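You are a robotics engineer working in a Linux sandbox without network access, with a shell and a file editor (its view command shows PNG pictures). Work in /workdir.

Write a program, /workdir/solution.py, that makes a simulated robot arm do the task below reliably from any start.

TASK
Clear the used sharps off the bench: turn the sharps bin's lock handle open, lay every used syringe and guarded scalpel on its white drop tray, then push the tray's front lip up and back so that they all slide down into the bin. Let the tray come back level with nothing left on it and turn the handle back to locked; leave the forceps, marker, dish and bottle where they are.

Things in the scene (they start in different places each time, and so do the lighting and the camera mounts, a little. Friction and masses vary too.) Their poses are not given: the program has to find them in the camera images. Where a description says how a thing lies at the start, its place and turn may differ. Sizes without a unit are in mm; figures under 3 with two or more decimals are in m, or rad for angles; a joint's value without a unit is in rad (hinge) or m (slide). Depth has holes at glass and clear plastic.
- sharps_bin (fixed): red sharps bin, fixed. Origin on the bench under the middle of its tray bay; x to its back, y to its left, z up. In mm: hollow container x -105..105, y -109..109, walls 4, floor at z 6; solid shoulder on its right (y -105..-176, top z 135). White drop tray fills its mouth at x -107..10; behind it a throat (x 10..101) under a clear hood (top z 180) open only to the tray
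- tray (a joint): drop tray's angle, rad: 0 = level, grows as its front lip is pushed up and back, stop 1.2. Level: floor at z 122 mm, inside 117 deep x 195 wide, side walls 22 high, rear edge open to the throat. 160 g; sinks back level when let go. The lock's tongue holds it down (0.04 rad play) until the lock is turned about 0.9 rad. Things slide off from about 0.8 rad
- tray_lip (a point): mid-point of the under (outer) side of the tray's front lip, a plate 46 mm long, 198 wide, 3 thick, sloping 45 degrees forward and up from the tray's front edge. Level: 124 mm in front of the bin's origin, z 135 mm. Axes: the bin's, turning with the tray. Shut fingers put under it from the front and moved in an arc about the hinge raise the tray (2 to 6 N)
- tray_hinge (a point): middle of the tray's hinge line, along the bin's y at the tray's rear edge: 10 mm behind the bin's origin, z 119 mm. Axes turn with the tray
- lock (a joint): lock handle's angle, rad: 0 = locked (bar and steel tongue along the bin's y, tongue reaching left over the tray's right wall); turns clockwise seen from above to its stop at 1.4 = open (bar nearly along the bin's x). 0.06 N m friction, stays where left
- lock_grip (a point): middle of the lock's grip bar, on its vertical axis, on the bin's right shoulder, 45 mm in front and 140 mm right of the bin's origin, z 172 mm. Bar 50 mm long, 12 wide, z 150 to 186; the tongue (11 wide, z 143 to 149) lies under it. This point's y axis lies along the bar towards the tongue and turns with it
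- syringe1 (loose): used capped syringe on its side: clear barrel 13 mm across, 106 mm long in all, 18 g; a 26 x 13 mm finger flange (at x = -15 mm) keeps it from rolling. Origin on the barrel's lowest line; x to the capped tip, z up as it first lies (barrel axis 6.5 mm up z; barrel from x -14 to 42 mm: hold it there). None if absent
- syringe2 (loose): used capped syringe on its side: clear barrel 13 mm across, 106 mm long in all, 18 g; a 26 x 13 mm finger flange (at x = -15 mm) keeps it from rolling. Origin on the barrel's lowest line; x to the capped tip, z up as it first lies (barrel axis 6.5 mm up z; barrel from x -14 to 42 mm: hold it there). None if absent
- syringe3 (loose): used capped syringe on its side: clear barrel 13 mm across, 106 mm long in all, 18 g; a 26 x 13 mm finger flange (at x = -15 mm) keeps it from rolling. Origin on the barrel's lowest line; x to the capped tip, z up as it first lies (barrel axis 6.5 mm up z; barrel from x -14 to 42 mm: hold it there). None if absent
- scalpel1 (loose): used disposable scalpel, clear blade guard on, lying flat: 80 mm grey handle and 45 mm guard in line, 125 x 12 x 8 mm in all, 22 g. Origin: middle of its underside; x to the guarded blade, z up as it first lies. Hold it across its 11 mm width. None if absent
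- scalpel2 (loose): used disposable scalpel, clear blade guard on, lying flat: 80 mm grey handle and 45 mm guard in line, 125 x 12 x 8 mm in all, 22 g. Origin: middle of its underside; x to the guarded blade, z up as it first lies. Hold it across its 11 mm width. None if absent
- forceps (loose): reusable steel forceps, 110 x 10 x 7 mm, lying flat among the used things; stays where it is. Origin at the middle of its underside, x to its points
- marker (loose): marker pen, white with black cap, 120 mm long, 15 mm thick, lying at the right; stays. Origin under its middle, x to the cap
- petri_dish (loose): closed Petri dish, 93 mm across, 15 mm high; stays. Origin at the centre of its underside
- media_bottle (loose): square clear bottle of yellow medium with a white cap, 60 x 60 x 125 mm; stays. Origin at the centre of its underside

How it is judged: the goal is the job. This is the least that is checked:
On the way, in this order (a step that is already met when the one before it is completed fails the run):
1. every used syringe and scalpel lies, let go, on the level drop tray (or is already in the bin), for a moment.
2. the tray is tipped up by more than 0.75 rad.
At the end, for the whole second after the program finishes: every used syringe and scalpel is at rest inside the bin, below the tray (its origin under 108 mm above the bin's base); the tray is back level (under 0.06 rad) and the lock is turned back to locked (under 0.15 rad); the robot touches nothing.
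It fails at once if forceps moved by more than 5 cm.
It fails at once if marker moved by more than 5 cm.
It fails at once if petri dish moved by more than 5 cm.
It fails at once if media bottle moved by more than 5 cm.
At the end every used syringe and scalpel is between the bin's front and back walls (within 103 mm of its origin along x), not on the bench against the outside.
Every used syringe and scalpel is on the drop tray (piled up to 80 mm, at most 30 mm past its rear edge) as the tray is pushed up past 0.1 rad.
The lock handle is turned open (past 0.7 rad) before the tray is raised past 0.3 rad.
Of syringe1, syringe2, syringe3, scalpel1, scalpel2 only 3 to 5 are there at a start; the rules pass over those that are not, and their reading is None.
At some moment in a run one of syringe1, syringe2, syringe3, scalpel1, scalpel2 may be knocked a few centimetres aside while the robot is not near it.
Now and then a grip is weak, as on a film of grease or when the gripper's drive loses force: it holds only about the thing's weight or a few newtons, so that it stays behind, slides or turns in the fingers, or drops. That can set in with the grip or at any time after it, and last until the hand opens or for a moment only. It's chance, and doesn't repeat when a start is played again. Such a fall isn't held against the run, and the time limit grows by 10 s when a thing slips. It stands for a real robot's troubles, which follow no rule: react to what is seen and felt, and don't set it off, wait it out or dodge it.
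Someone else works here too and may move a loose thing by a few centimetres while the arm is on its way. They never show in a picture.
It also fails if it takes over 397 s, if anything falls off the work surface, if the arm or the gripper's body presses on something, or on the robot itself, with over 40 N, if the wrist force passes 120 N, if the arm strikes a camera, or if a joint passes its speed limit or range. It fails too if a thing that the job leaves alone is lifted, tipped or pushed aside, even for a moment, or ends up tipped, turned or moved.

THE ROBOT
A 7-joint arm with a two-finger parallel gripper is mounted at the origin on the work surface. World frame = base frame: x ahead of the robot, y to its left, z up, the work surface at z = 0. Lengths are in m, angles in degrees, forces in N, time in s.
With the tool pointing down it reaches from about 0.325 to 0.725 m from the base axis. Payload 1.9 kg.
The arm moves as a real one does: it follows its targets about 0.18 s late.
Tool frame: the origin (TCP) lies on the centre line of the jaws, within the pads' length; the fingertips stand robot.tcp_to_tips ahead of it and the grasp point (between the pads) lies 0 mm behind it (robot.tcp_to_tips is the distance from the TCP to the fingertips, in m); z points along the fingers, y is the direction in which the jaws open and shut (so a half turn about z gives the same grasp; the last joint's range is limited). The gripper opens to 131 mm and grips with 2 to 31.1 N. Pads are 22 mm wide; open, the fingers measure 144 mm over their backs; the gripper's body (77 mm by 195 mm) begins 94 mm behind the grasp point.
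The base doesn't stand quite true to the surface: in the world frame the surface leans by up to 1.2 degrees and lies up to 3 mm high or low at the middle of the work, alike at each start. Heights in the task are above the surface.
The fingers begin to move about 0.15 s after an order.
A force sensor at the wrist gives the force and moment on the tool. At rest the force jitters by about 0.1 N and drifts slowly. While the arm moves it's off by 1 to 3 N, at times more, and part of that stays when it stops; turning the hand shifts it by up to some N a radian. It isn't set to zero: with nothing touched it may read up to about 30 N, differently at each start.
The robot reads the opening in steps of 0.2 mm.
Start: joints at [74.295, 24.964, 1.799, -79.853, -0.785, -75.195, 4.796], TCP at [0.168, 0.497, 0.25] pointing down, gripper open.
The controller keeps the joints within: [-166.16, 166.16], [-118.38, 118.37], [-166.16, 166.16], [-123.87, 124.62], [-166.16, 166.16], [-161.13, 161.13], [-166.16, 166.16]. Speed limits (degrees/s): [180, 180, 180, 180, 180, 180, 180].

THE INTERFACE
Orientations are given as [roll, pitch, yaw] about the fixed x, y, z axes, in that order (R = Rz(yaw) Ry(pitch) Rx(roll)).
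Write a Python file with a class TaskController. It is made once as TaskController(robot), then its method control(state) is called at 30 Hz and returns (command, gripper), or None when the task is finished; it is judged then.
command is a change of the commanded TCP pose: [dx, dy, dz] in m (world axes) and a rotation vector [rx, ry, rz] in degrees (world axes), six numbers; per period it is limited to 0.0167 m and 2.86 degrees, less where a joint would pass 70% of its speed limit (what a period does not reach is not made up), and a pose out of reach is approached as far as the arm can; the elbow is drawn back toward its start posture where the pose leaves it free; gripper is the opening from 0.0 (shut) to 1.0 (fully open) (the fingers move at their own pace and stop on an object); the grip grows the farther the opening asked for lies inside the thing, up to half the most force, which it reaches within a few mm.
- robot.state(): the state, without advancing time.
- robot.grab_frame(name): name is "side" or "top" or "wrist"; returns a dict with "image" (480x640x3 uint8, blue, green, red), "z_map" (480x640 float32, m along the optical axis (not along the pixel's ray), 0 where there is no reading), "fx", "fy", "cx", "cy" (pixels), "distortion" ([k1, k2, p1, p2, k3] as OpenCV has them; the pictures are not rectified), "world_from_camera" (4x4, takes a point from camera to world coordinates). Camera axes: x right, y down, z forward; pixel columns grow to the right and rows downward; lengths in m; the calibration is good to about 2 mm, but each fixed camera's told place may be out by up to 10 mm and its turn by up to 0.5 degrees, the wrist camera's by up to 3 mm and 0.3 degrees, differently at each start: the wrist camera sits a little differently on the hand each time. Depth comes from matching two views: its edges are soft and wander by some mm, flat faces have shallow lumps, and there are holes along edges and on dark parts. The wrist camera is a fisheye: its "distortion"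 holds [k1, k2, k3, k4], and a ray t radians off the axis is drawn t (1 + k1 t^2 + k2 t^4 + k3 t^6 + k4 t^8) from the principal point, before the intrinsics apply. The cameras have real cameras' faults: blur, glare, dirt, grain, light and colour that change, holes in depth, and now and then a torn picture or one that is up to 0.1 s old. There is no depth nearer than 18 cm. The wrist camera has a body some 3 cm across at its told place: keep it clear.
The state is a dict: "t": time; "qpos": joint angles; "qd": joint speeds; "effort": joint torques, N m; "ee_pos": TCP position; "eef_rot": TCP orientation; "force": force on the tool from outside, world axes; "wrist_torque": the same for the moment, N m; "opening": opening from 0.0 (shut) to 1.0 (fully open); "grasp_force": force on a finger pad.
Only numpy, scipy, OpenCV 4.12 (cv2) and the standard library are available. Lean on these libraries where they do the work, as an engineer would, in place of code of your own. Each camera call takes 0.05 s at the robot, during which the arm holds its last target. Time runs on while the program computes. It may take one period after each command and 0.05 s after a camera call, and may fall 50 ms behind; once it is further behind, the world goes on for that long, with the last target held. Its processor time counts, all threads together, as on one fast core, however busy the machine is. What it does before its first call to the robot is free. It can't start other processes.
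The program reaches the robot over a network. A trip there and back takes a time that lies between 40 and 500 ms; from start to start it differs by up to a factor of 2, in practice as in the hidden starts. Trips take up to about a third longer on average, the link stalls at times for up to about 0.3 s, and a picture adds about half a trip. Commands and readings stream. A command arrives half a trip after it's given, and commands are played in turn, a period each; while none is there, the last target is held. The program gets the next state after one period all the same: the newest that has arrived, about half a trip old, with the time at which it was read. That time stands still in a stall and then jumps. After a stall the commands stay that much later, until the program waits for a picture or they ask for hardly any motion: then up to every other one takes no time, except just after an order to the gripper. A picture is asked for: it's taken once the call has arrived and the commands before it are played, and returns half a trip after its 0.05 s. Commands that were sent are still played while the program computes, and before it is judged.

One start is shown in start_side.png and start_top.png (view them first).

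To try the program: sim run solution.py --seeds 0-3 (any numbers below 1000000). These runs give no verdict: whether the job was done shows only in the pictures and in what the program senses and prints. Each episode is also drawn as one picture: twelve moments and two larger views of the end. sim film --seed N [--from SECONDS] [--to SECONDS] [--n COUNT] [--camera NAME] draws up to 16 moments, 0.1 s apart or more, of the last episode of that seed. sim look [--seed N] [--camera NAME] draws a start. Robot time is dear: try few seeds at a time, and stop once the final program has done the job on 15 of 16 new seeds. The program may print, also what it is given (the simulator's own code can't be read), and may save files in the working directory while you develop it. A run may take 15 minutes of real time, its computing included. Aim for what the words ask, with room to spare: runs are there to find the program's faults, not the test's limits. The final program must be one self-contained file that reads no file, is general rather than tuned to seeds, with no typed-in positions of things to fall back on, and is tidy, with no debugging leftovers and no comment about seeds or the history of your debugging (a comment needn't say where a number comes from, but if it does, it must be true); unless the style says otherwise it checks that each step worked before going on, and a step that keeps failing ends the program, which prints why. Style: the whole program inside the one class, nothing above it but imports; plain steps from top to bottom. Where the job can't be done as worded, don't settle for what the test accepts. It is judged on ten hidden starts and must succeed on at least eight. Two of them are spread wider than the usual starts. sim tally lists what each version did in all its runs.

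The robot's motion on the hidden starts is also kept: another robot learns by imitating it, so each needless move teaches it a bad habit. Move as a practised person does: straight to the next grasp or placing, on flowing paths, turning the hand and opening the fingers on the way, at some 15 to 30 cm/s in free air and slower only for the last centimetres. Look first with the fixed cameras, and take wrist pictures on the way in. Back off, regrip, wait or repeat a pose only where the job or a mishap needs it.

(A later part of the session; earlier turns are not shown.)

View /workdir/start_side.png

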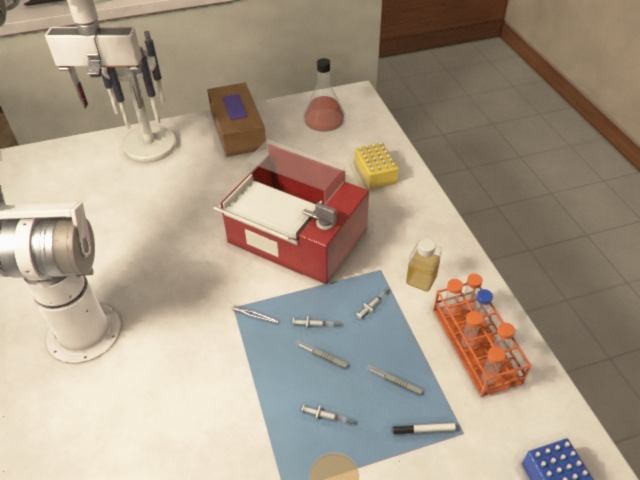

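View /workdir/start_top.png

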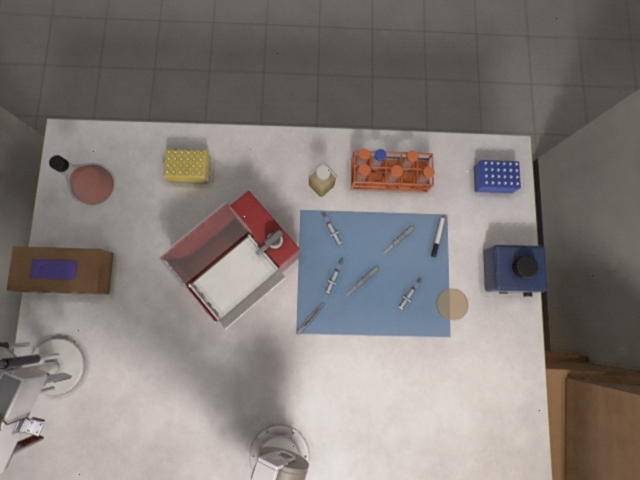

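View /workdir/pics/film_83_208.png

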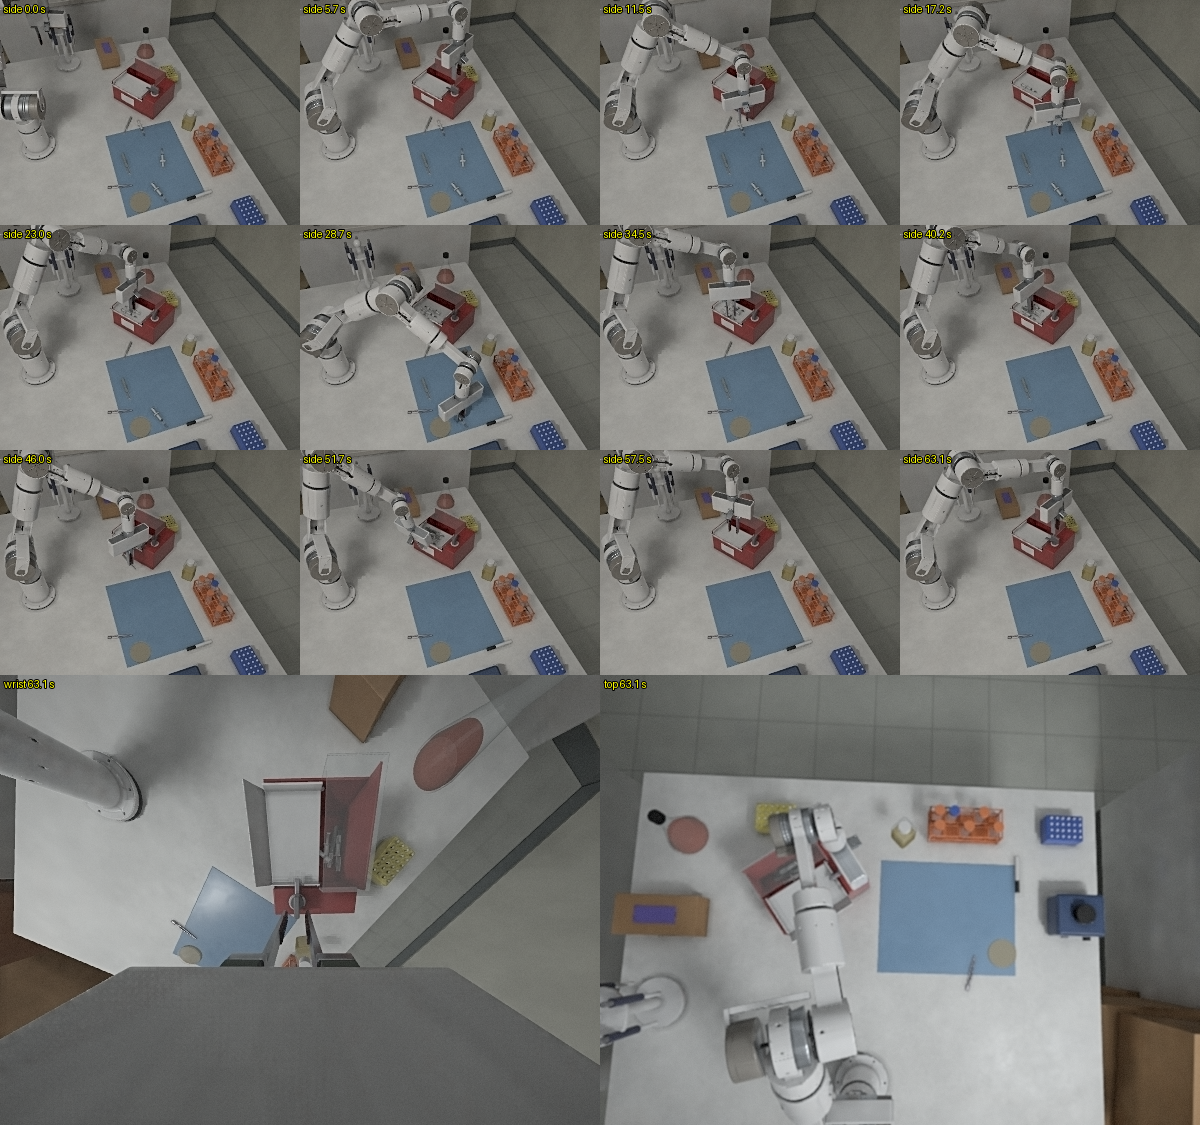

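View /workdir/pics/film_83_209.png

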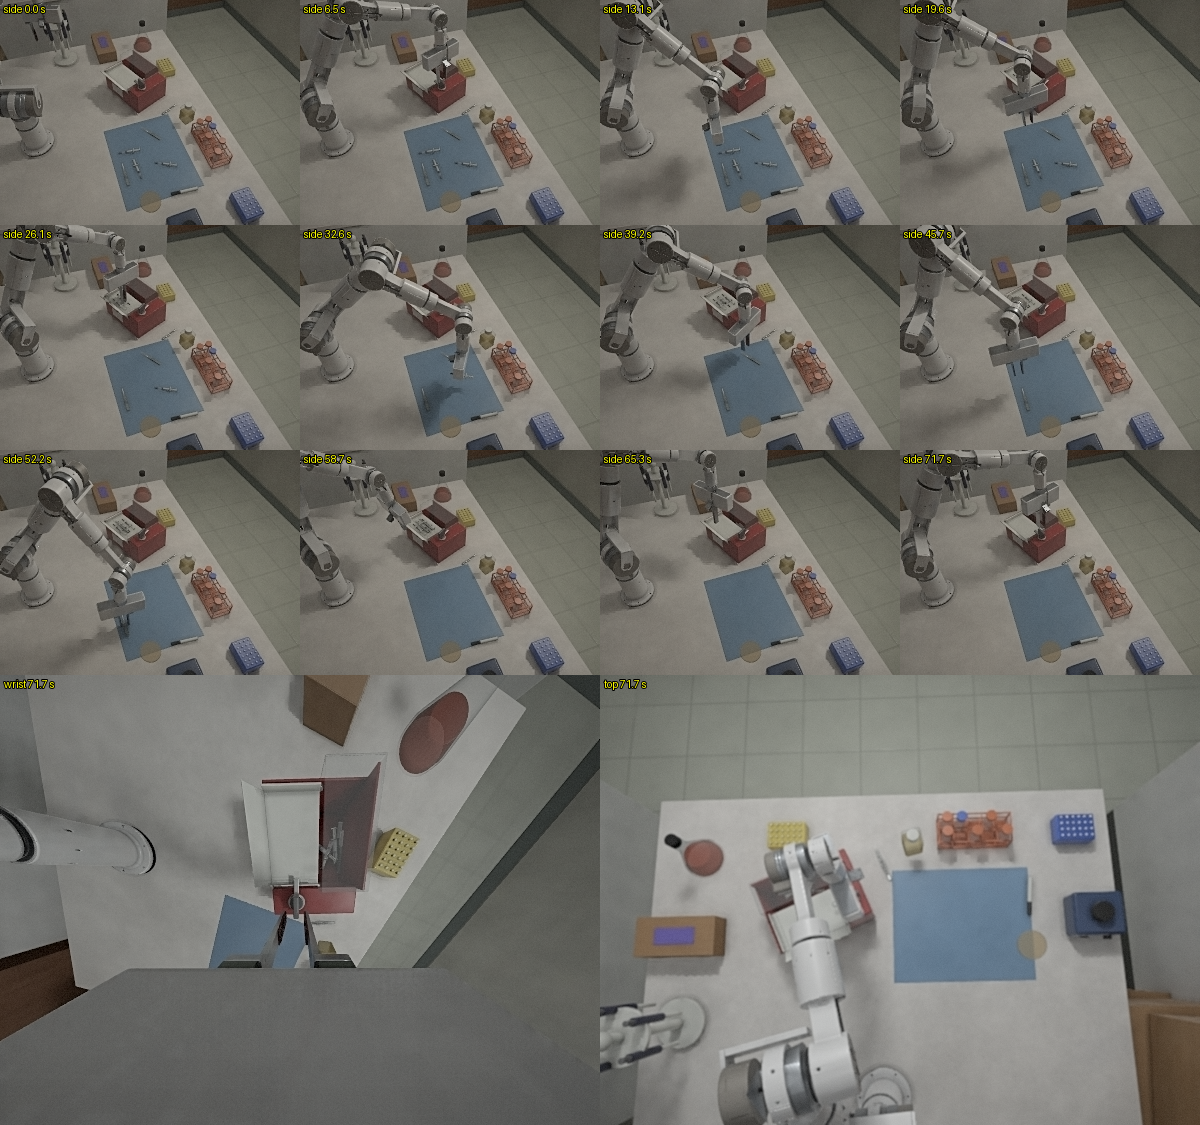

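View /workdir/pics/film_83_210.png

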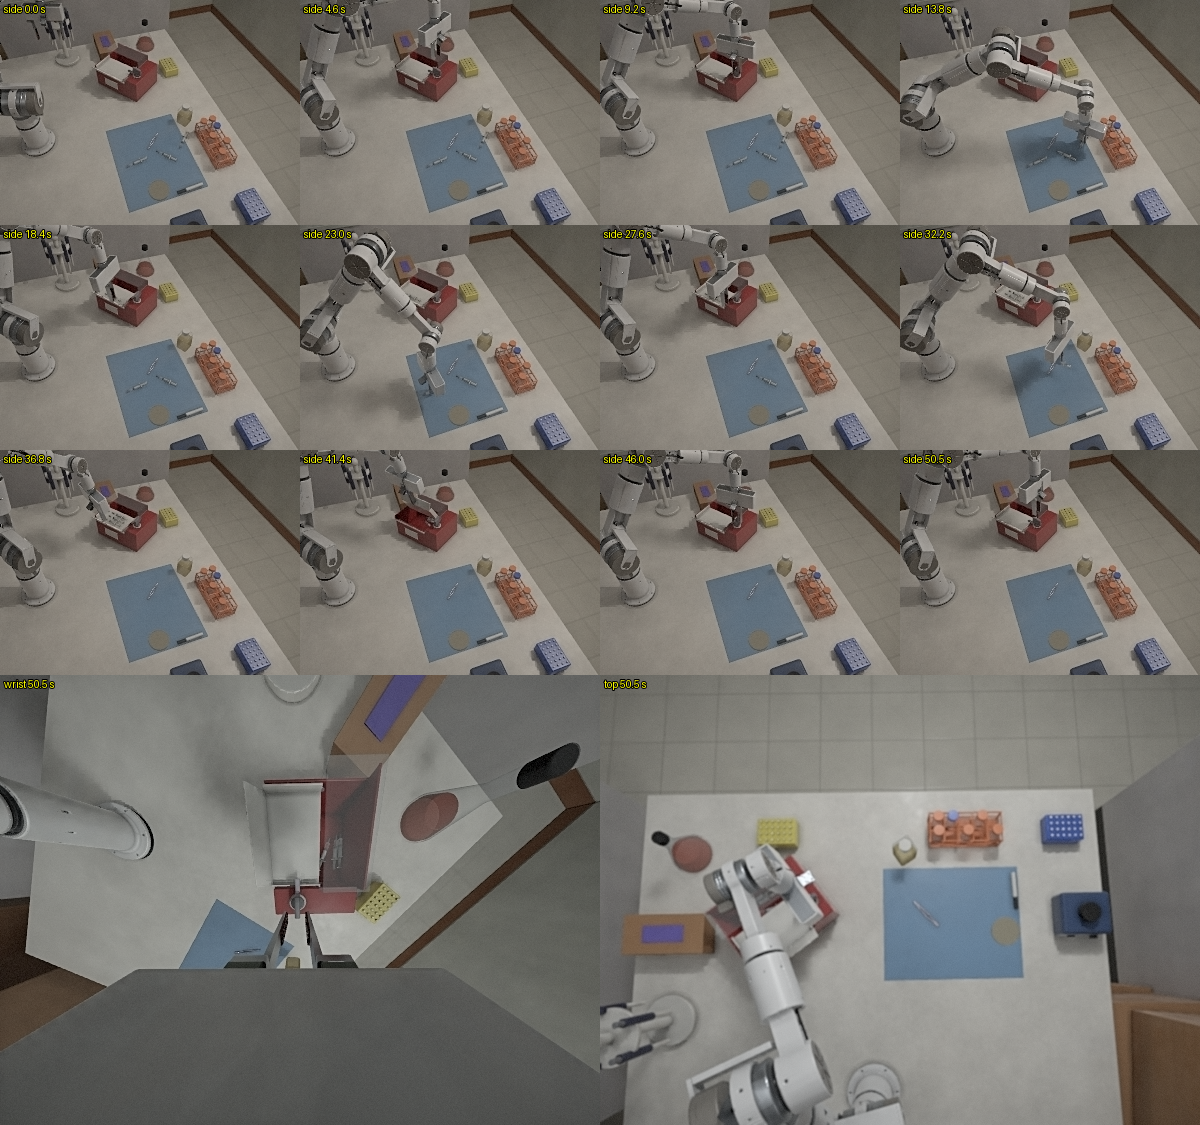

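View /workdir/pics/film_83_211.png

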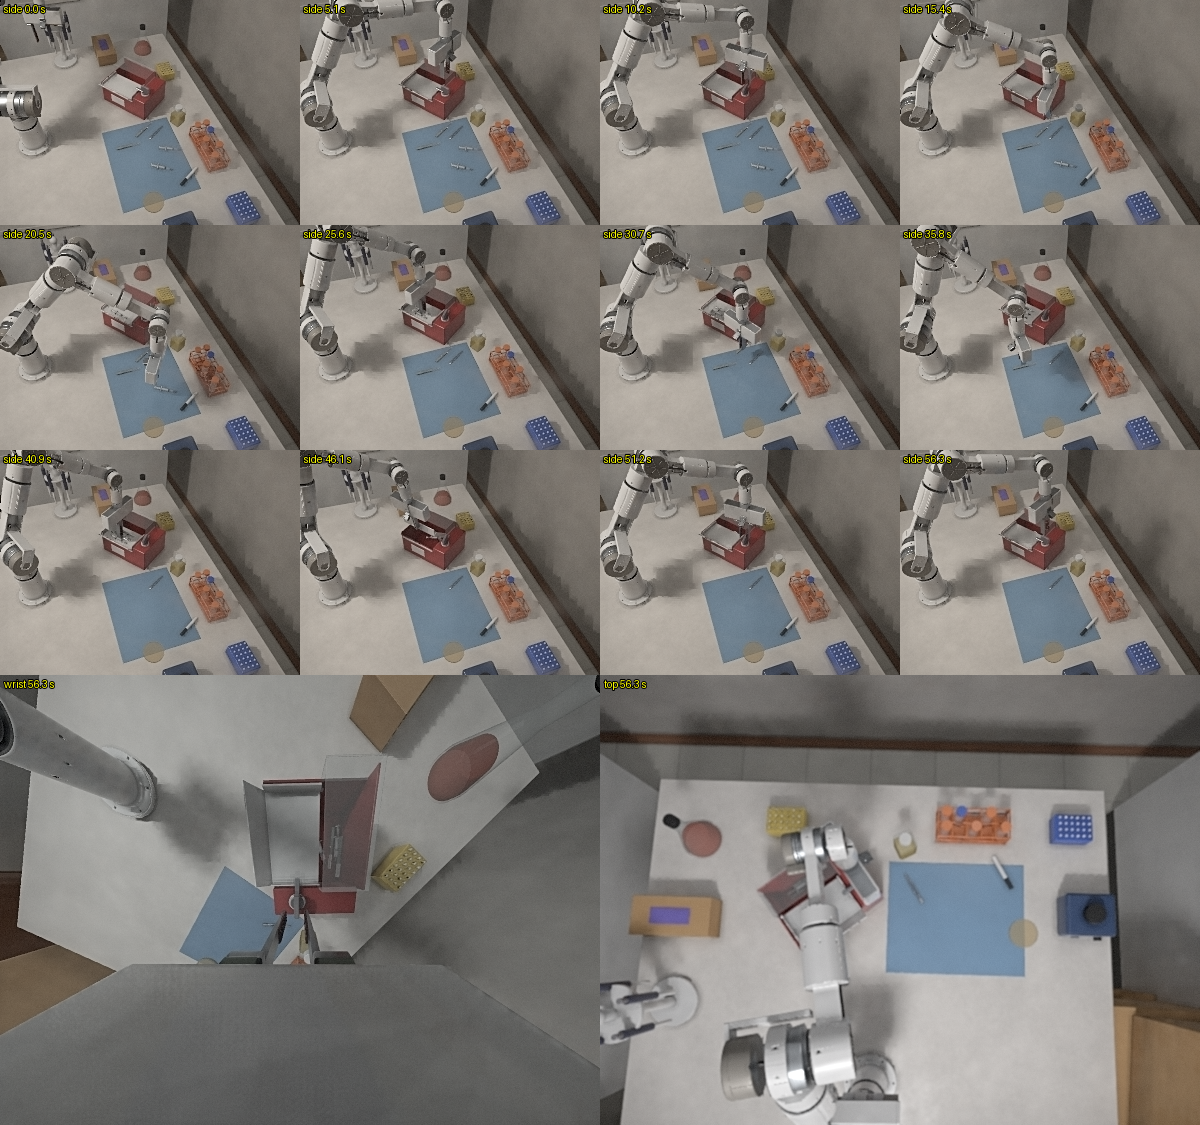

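```bash
cd /workdir && sim run solution.py --seeds 212-215; sim tally | tail -4
```

```text
seed 212: ran (47.63 s, 2.12 s of it while the program computed)
  peaks (forces smoothed over 0.04 s; joint_speed as a share of its limit): {'wrist_N': 13.08, 'joint_speed': 0.49}
  printed:
    Done: 3 sharps are in the bin and it is locked.
seed 213: ran (52.45 s, 4.56 s of it while the program computed)
  peaks (forces smoothed over 0.04 s; joint_speed as a share of its limit): {'wrist_N': 9.81, 'joint_speed': 0.41}
  printed:
    Leaving a sharp for later: it is not where it was expected.
    The bin is locked and no sharp shows on the bench, but of the 4 first seen only 3 were laid on the tray; 0 slipped out over it.
seed 214: ran (58.23 s, 2.61 s of it while the program computed)
  peaks (forces smoothed over 0.04 s; joint_speed as a share of its limit): {'wrist_N': 7.53, 'joint_speed': 0.48}; upsets: ['syringe1 was moved 24 mm at 10.3 s', 'scalpel2 knocked at 20.4 s']
  printed:
    Done: 4 sharps are in the bin and it is locked.
seed 215: ran (55.66 s, 2.36 s of it while the program computed)
  peaks (forces smoothed over 0.04 s; joint_speed as a share of its limit): {'wrist_N': 8.08, 'joint_speed': 0.47}; upsets: ['syringe1 was moved 25 mm at 6.2 s', 'syringe1 knocked at 51.8 s']
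  printed:
    Done: 4 sharps are in the bin and it is locked.
seed 212 drawn, picture: /workdir/pics/film_87_212.png
seed 213 drawn, picture: /workdir/pics/film_87_213.png
seed 214 drawn, picture: /workdir/pics/film_87_214.png
seed 215 drawn, picture: /workdir/pics/film_87_215.png
4 run
version 14, dev2.py: 1 runs, on seeds 109; peak wrist force 13 N, highest fall 69 mm, largest shift of a thing to be left alone 0 mm
version 15, dev3.py: 2 runs, on seeds 111-112; peak wrist force 28 N, highest fall 141 mm, largest shift of a thing to be left alone 0 mm
version 16, dev3.py: 1 runs, on seeds 113; peak wrist force 7 N, highest fall 71 mm, largest shift of a thing to be left alone 0 mm
version 17, solution.py as it stands: 16 runs, on seeds 200-215; peak wrist force 14 N, highest fall 86 mm, largest shift of a thing to be left alone 0 mm
```

View /workdir/pics/film_87_212.png

View /workdir/pics/film_87_213.png

View /workdir/pics/film_87_214.png

View /workdir/pics/film_87_215.png

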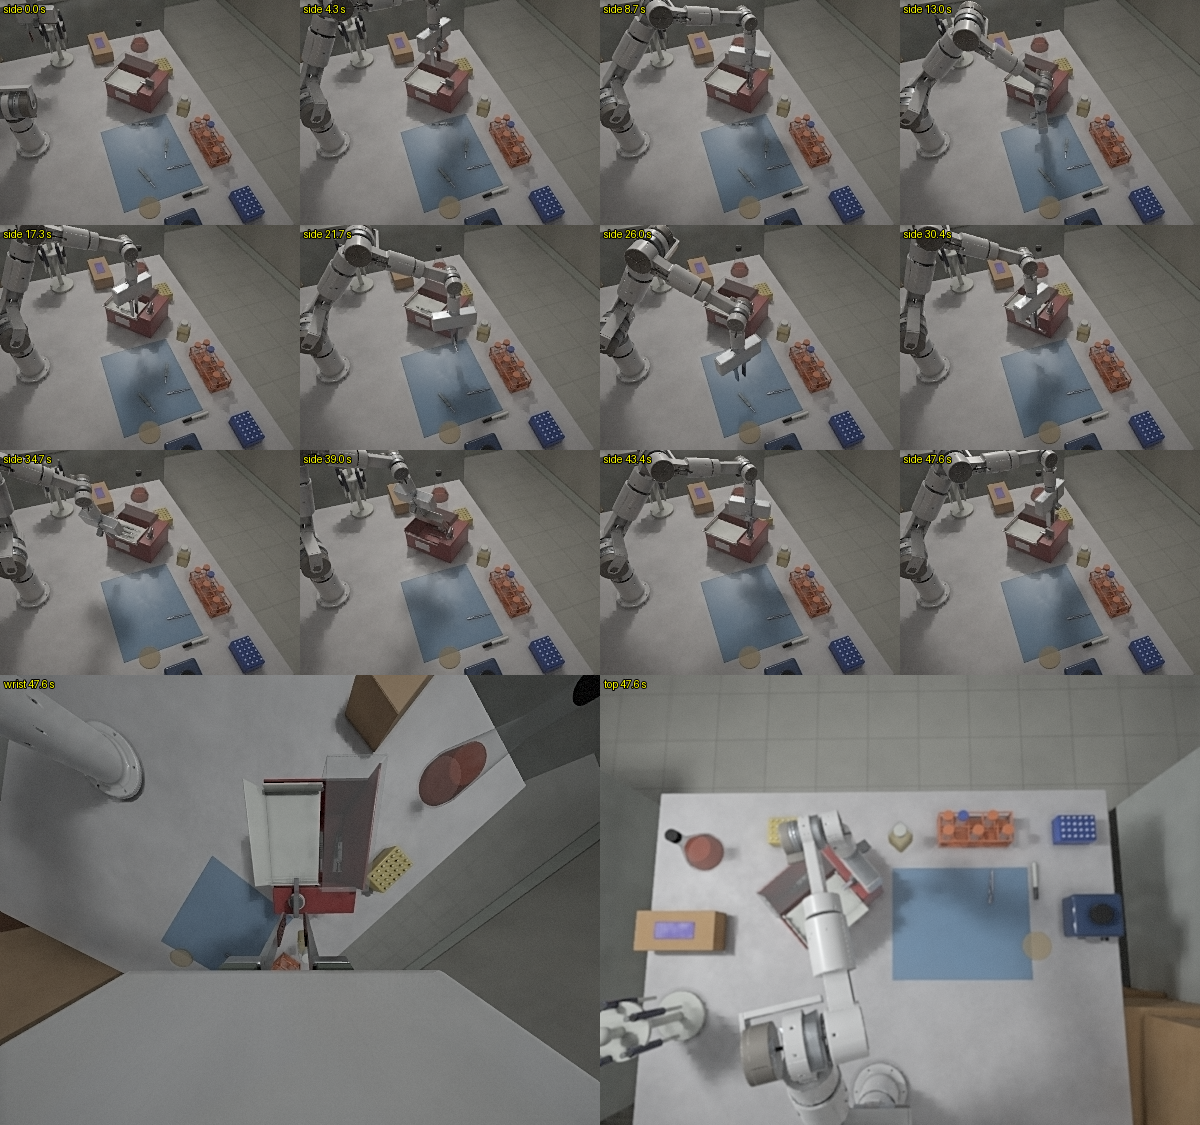

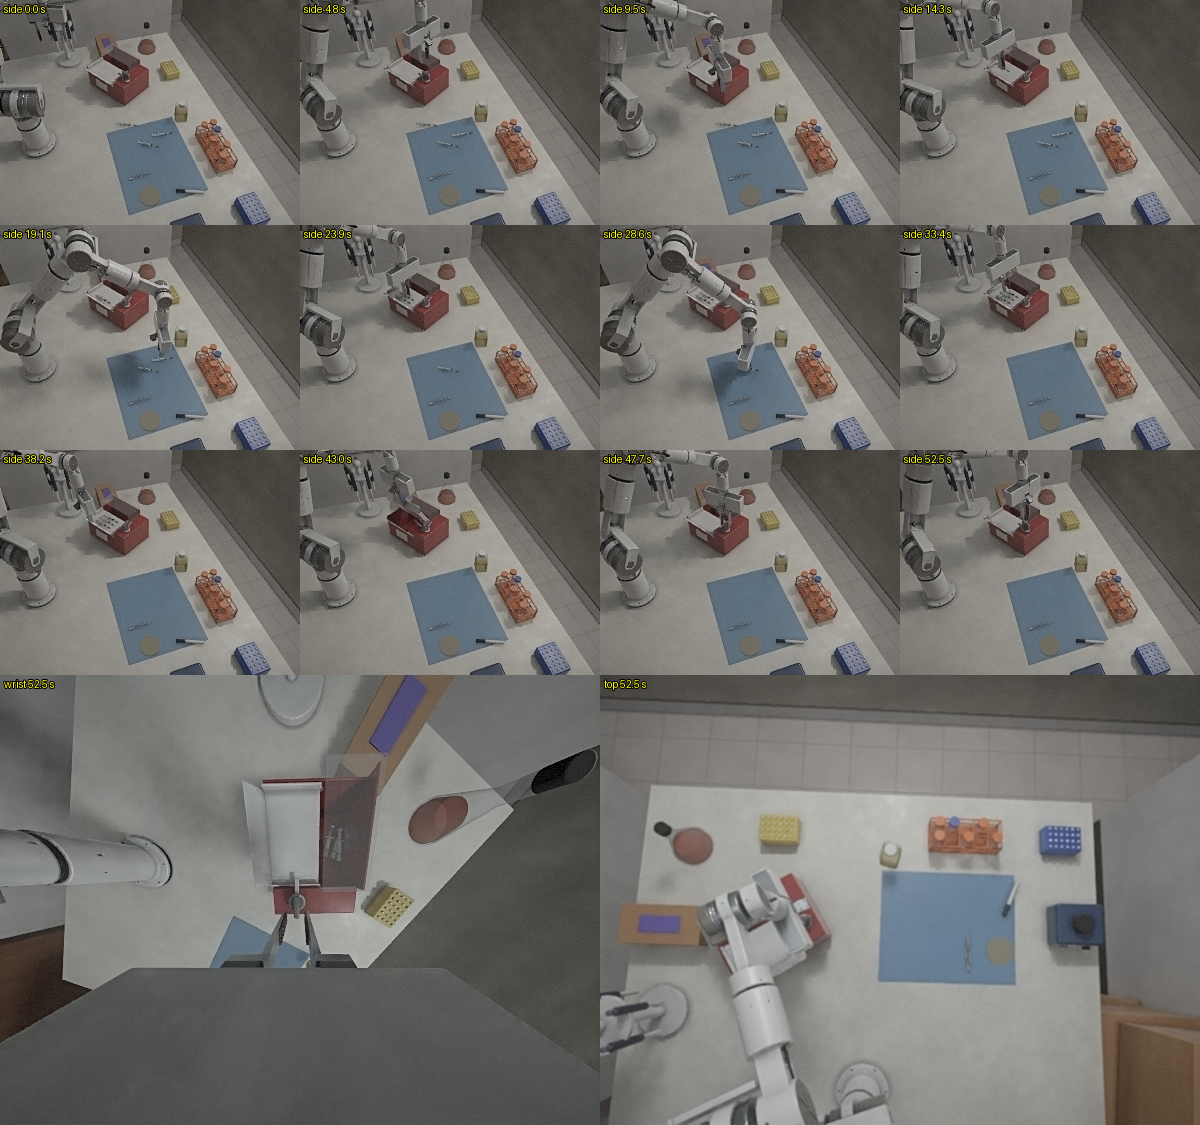

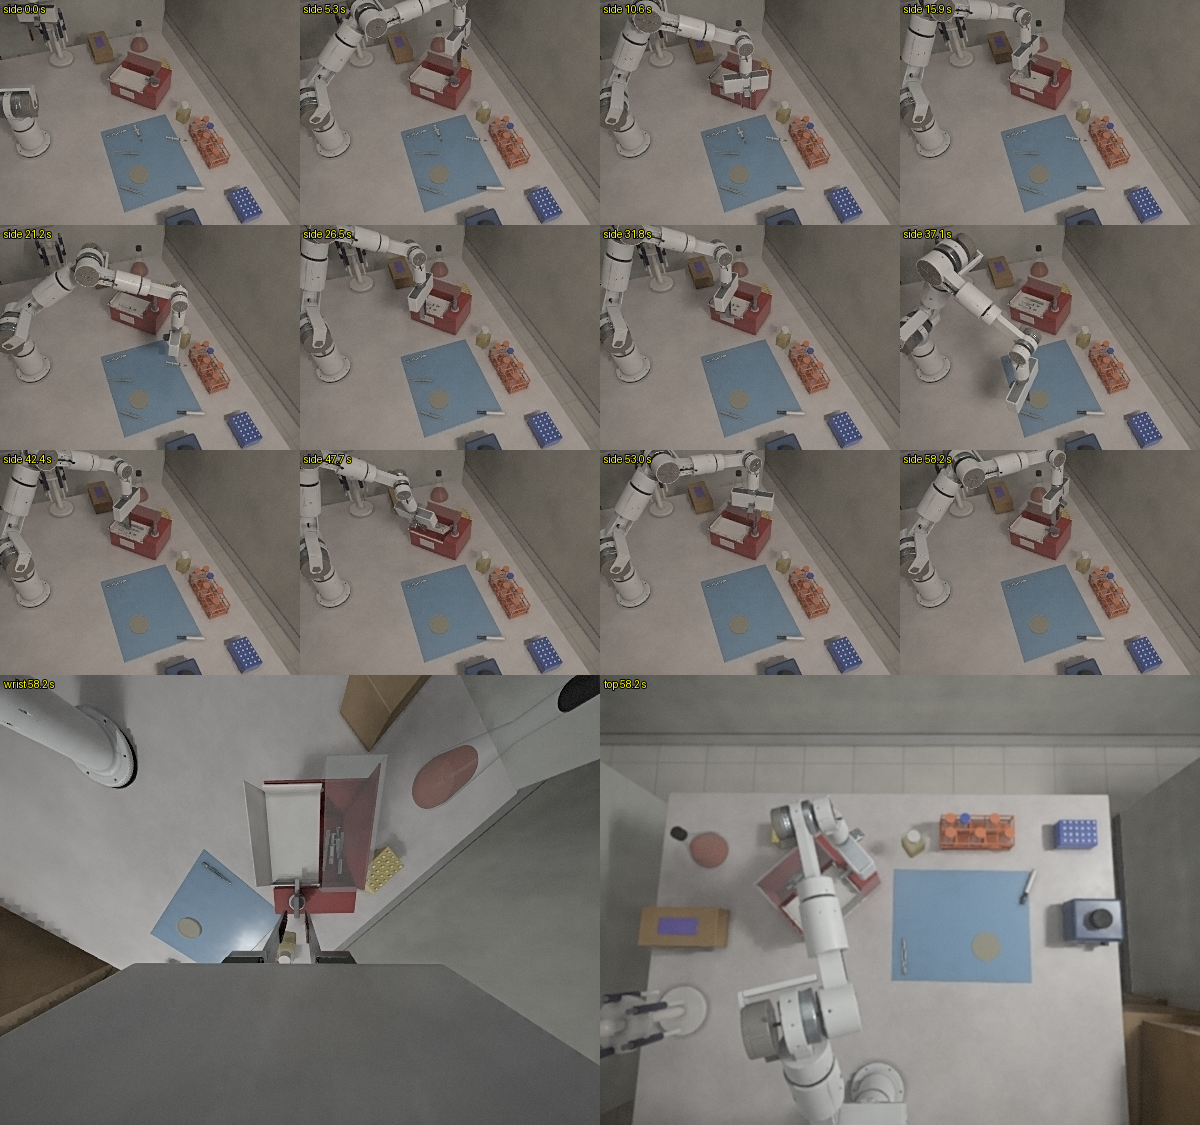

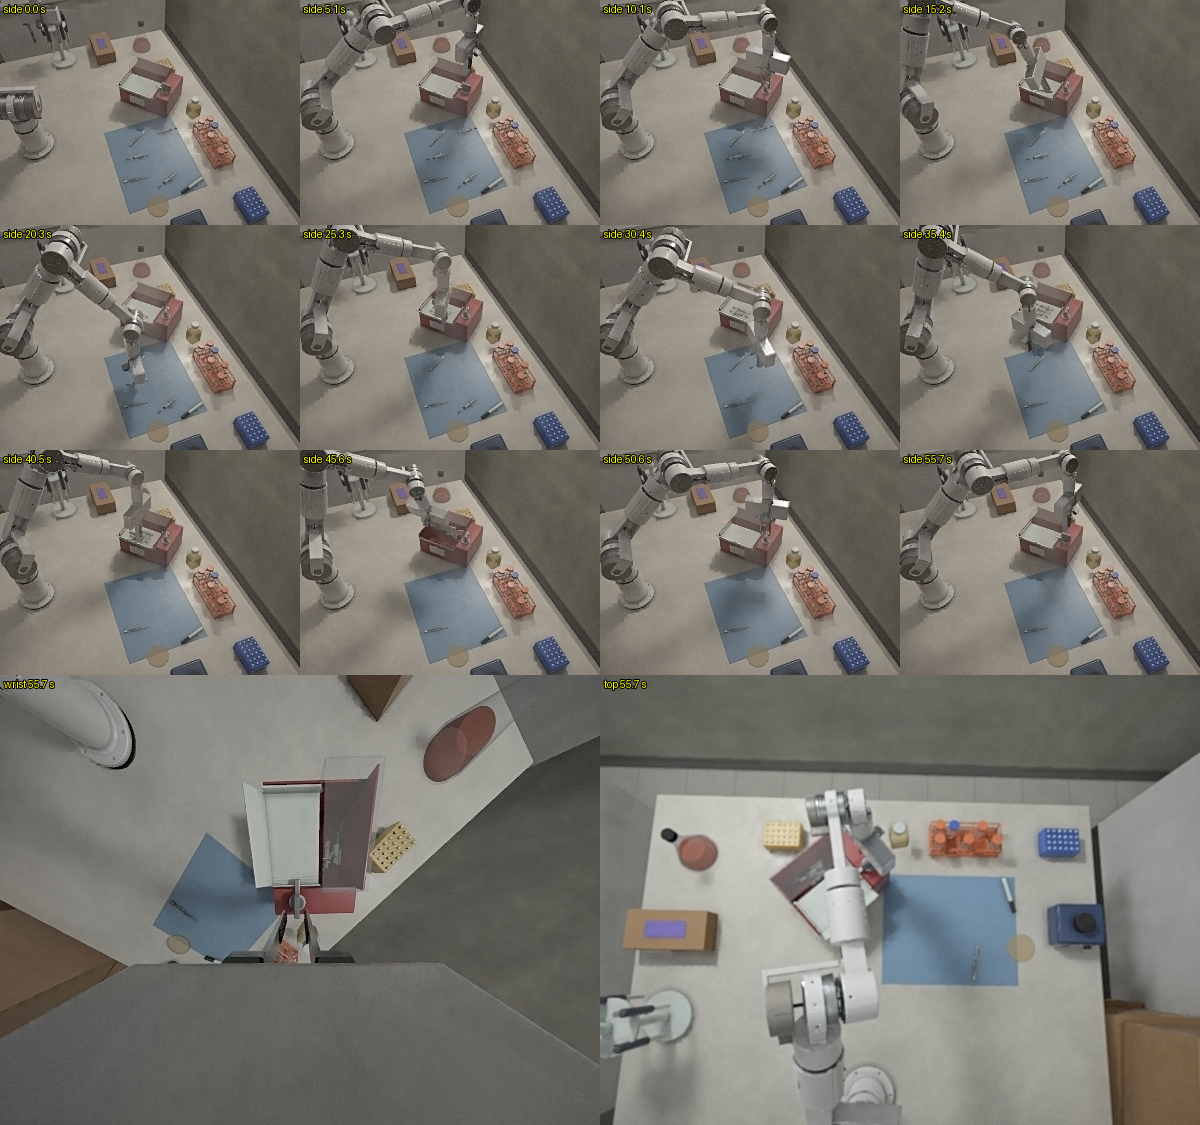

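```bash
cd /workdir && sim look --seed 213 --camera top; sim look --seed 213 --camera side; md5sum solution.py; grep -n -i "seed\|debug\|open(" solution.py; head -12 solution.py; wc -l solution.py
```

```text
picture: /workdir/pics/look_9.png
picture: /workdir/pics/look_10.png
f5a09db13e45a392080ec18eeb2c07d2  solution.py
import itertools

import cv2
import numpy as np
from scipy.ndimage import gaussian_filter1d
from scipy.optimize import least_squares
from scipy.spatial.transform import Rotation


class TaskController:
    """Unlock the sharps bin, lay the sharps on its tray, tip them in and lock it again.

877 solution.py
```

View /workdir/pics/look_9.png

View /workdir/pics/look_10.png

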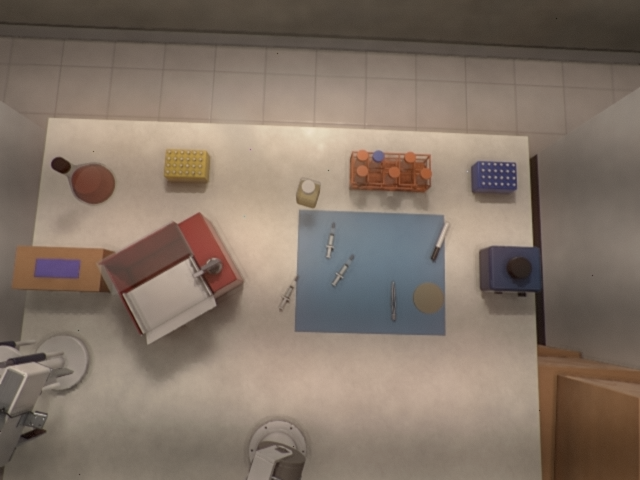

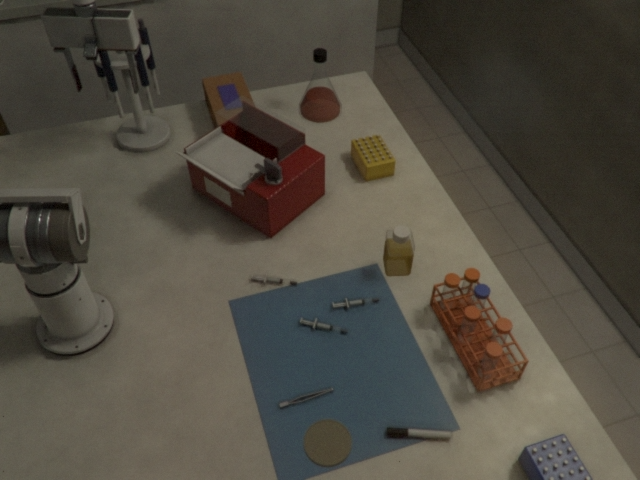

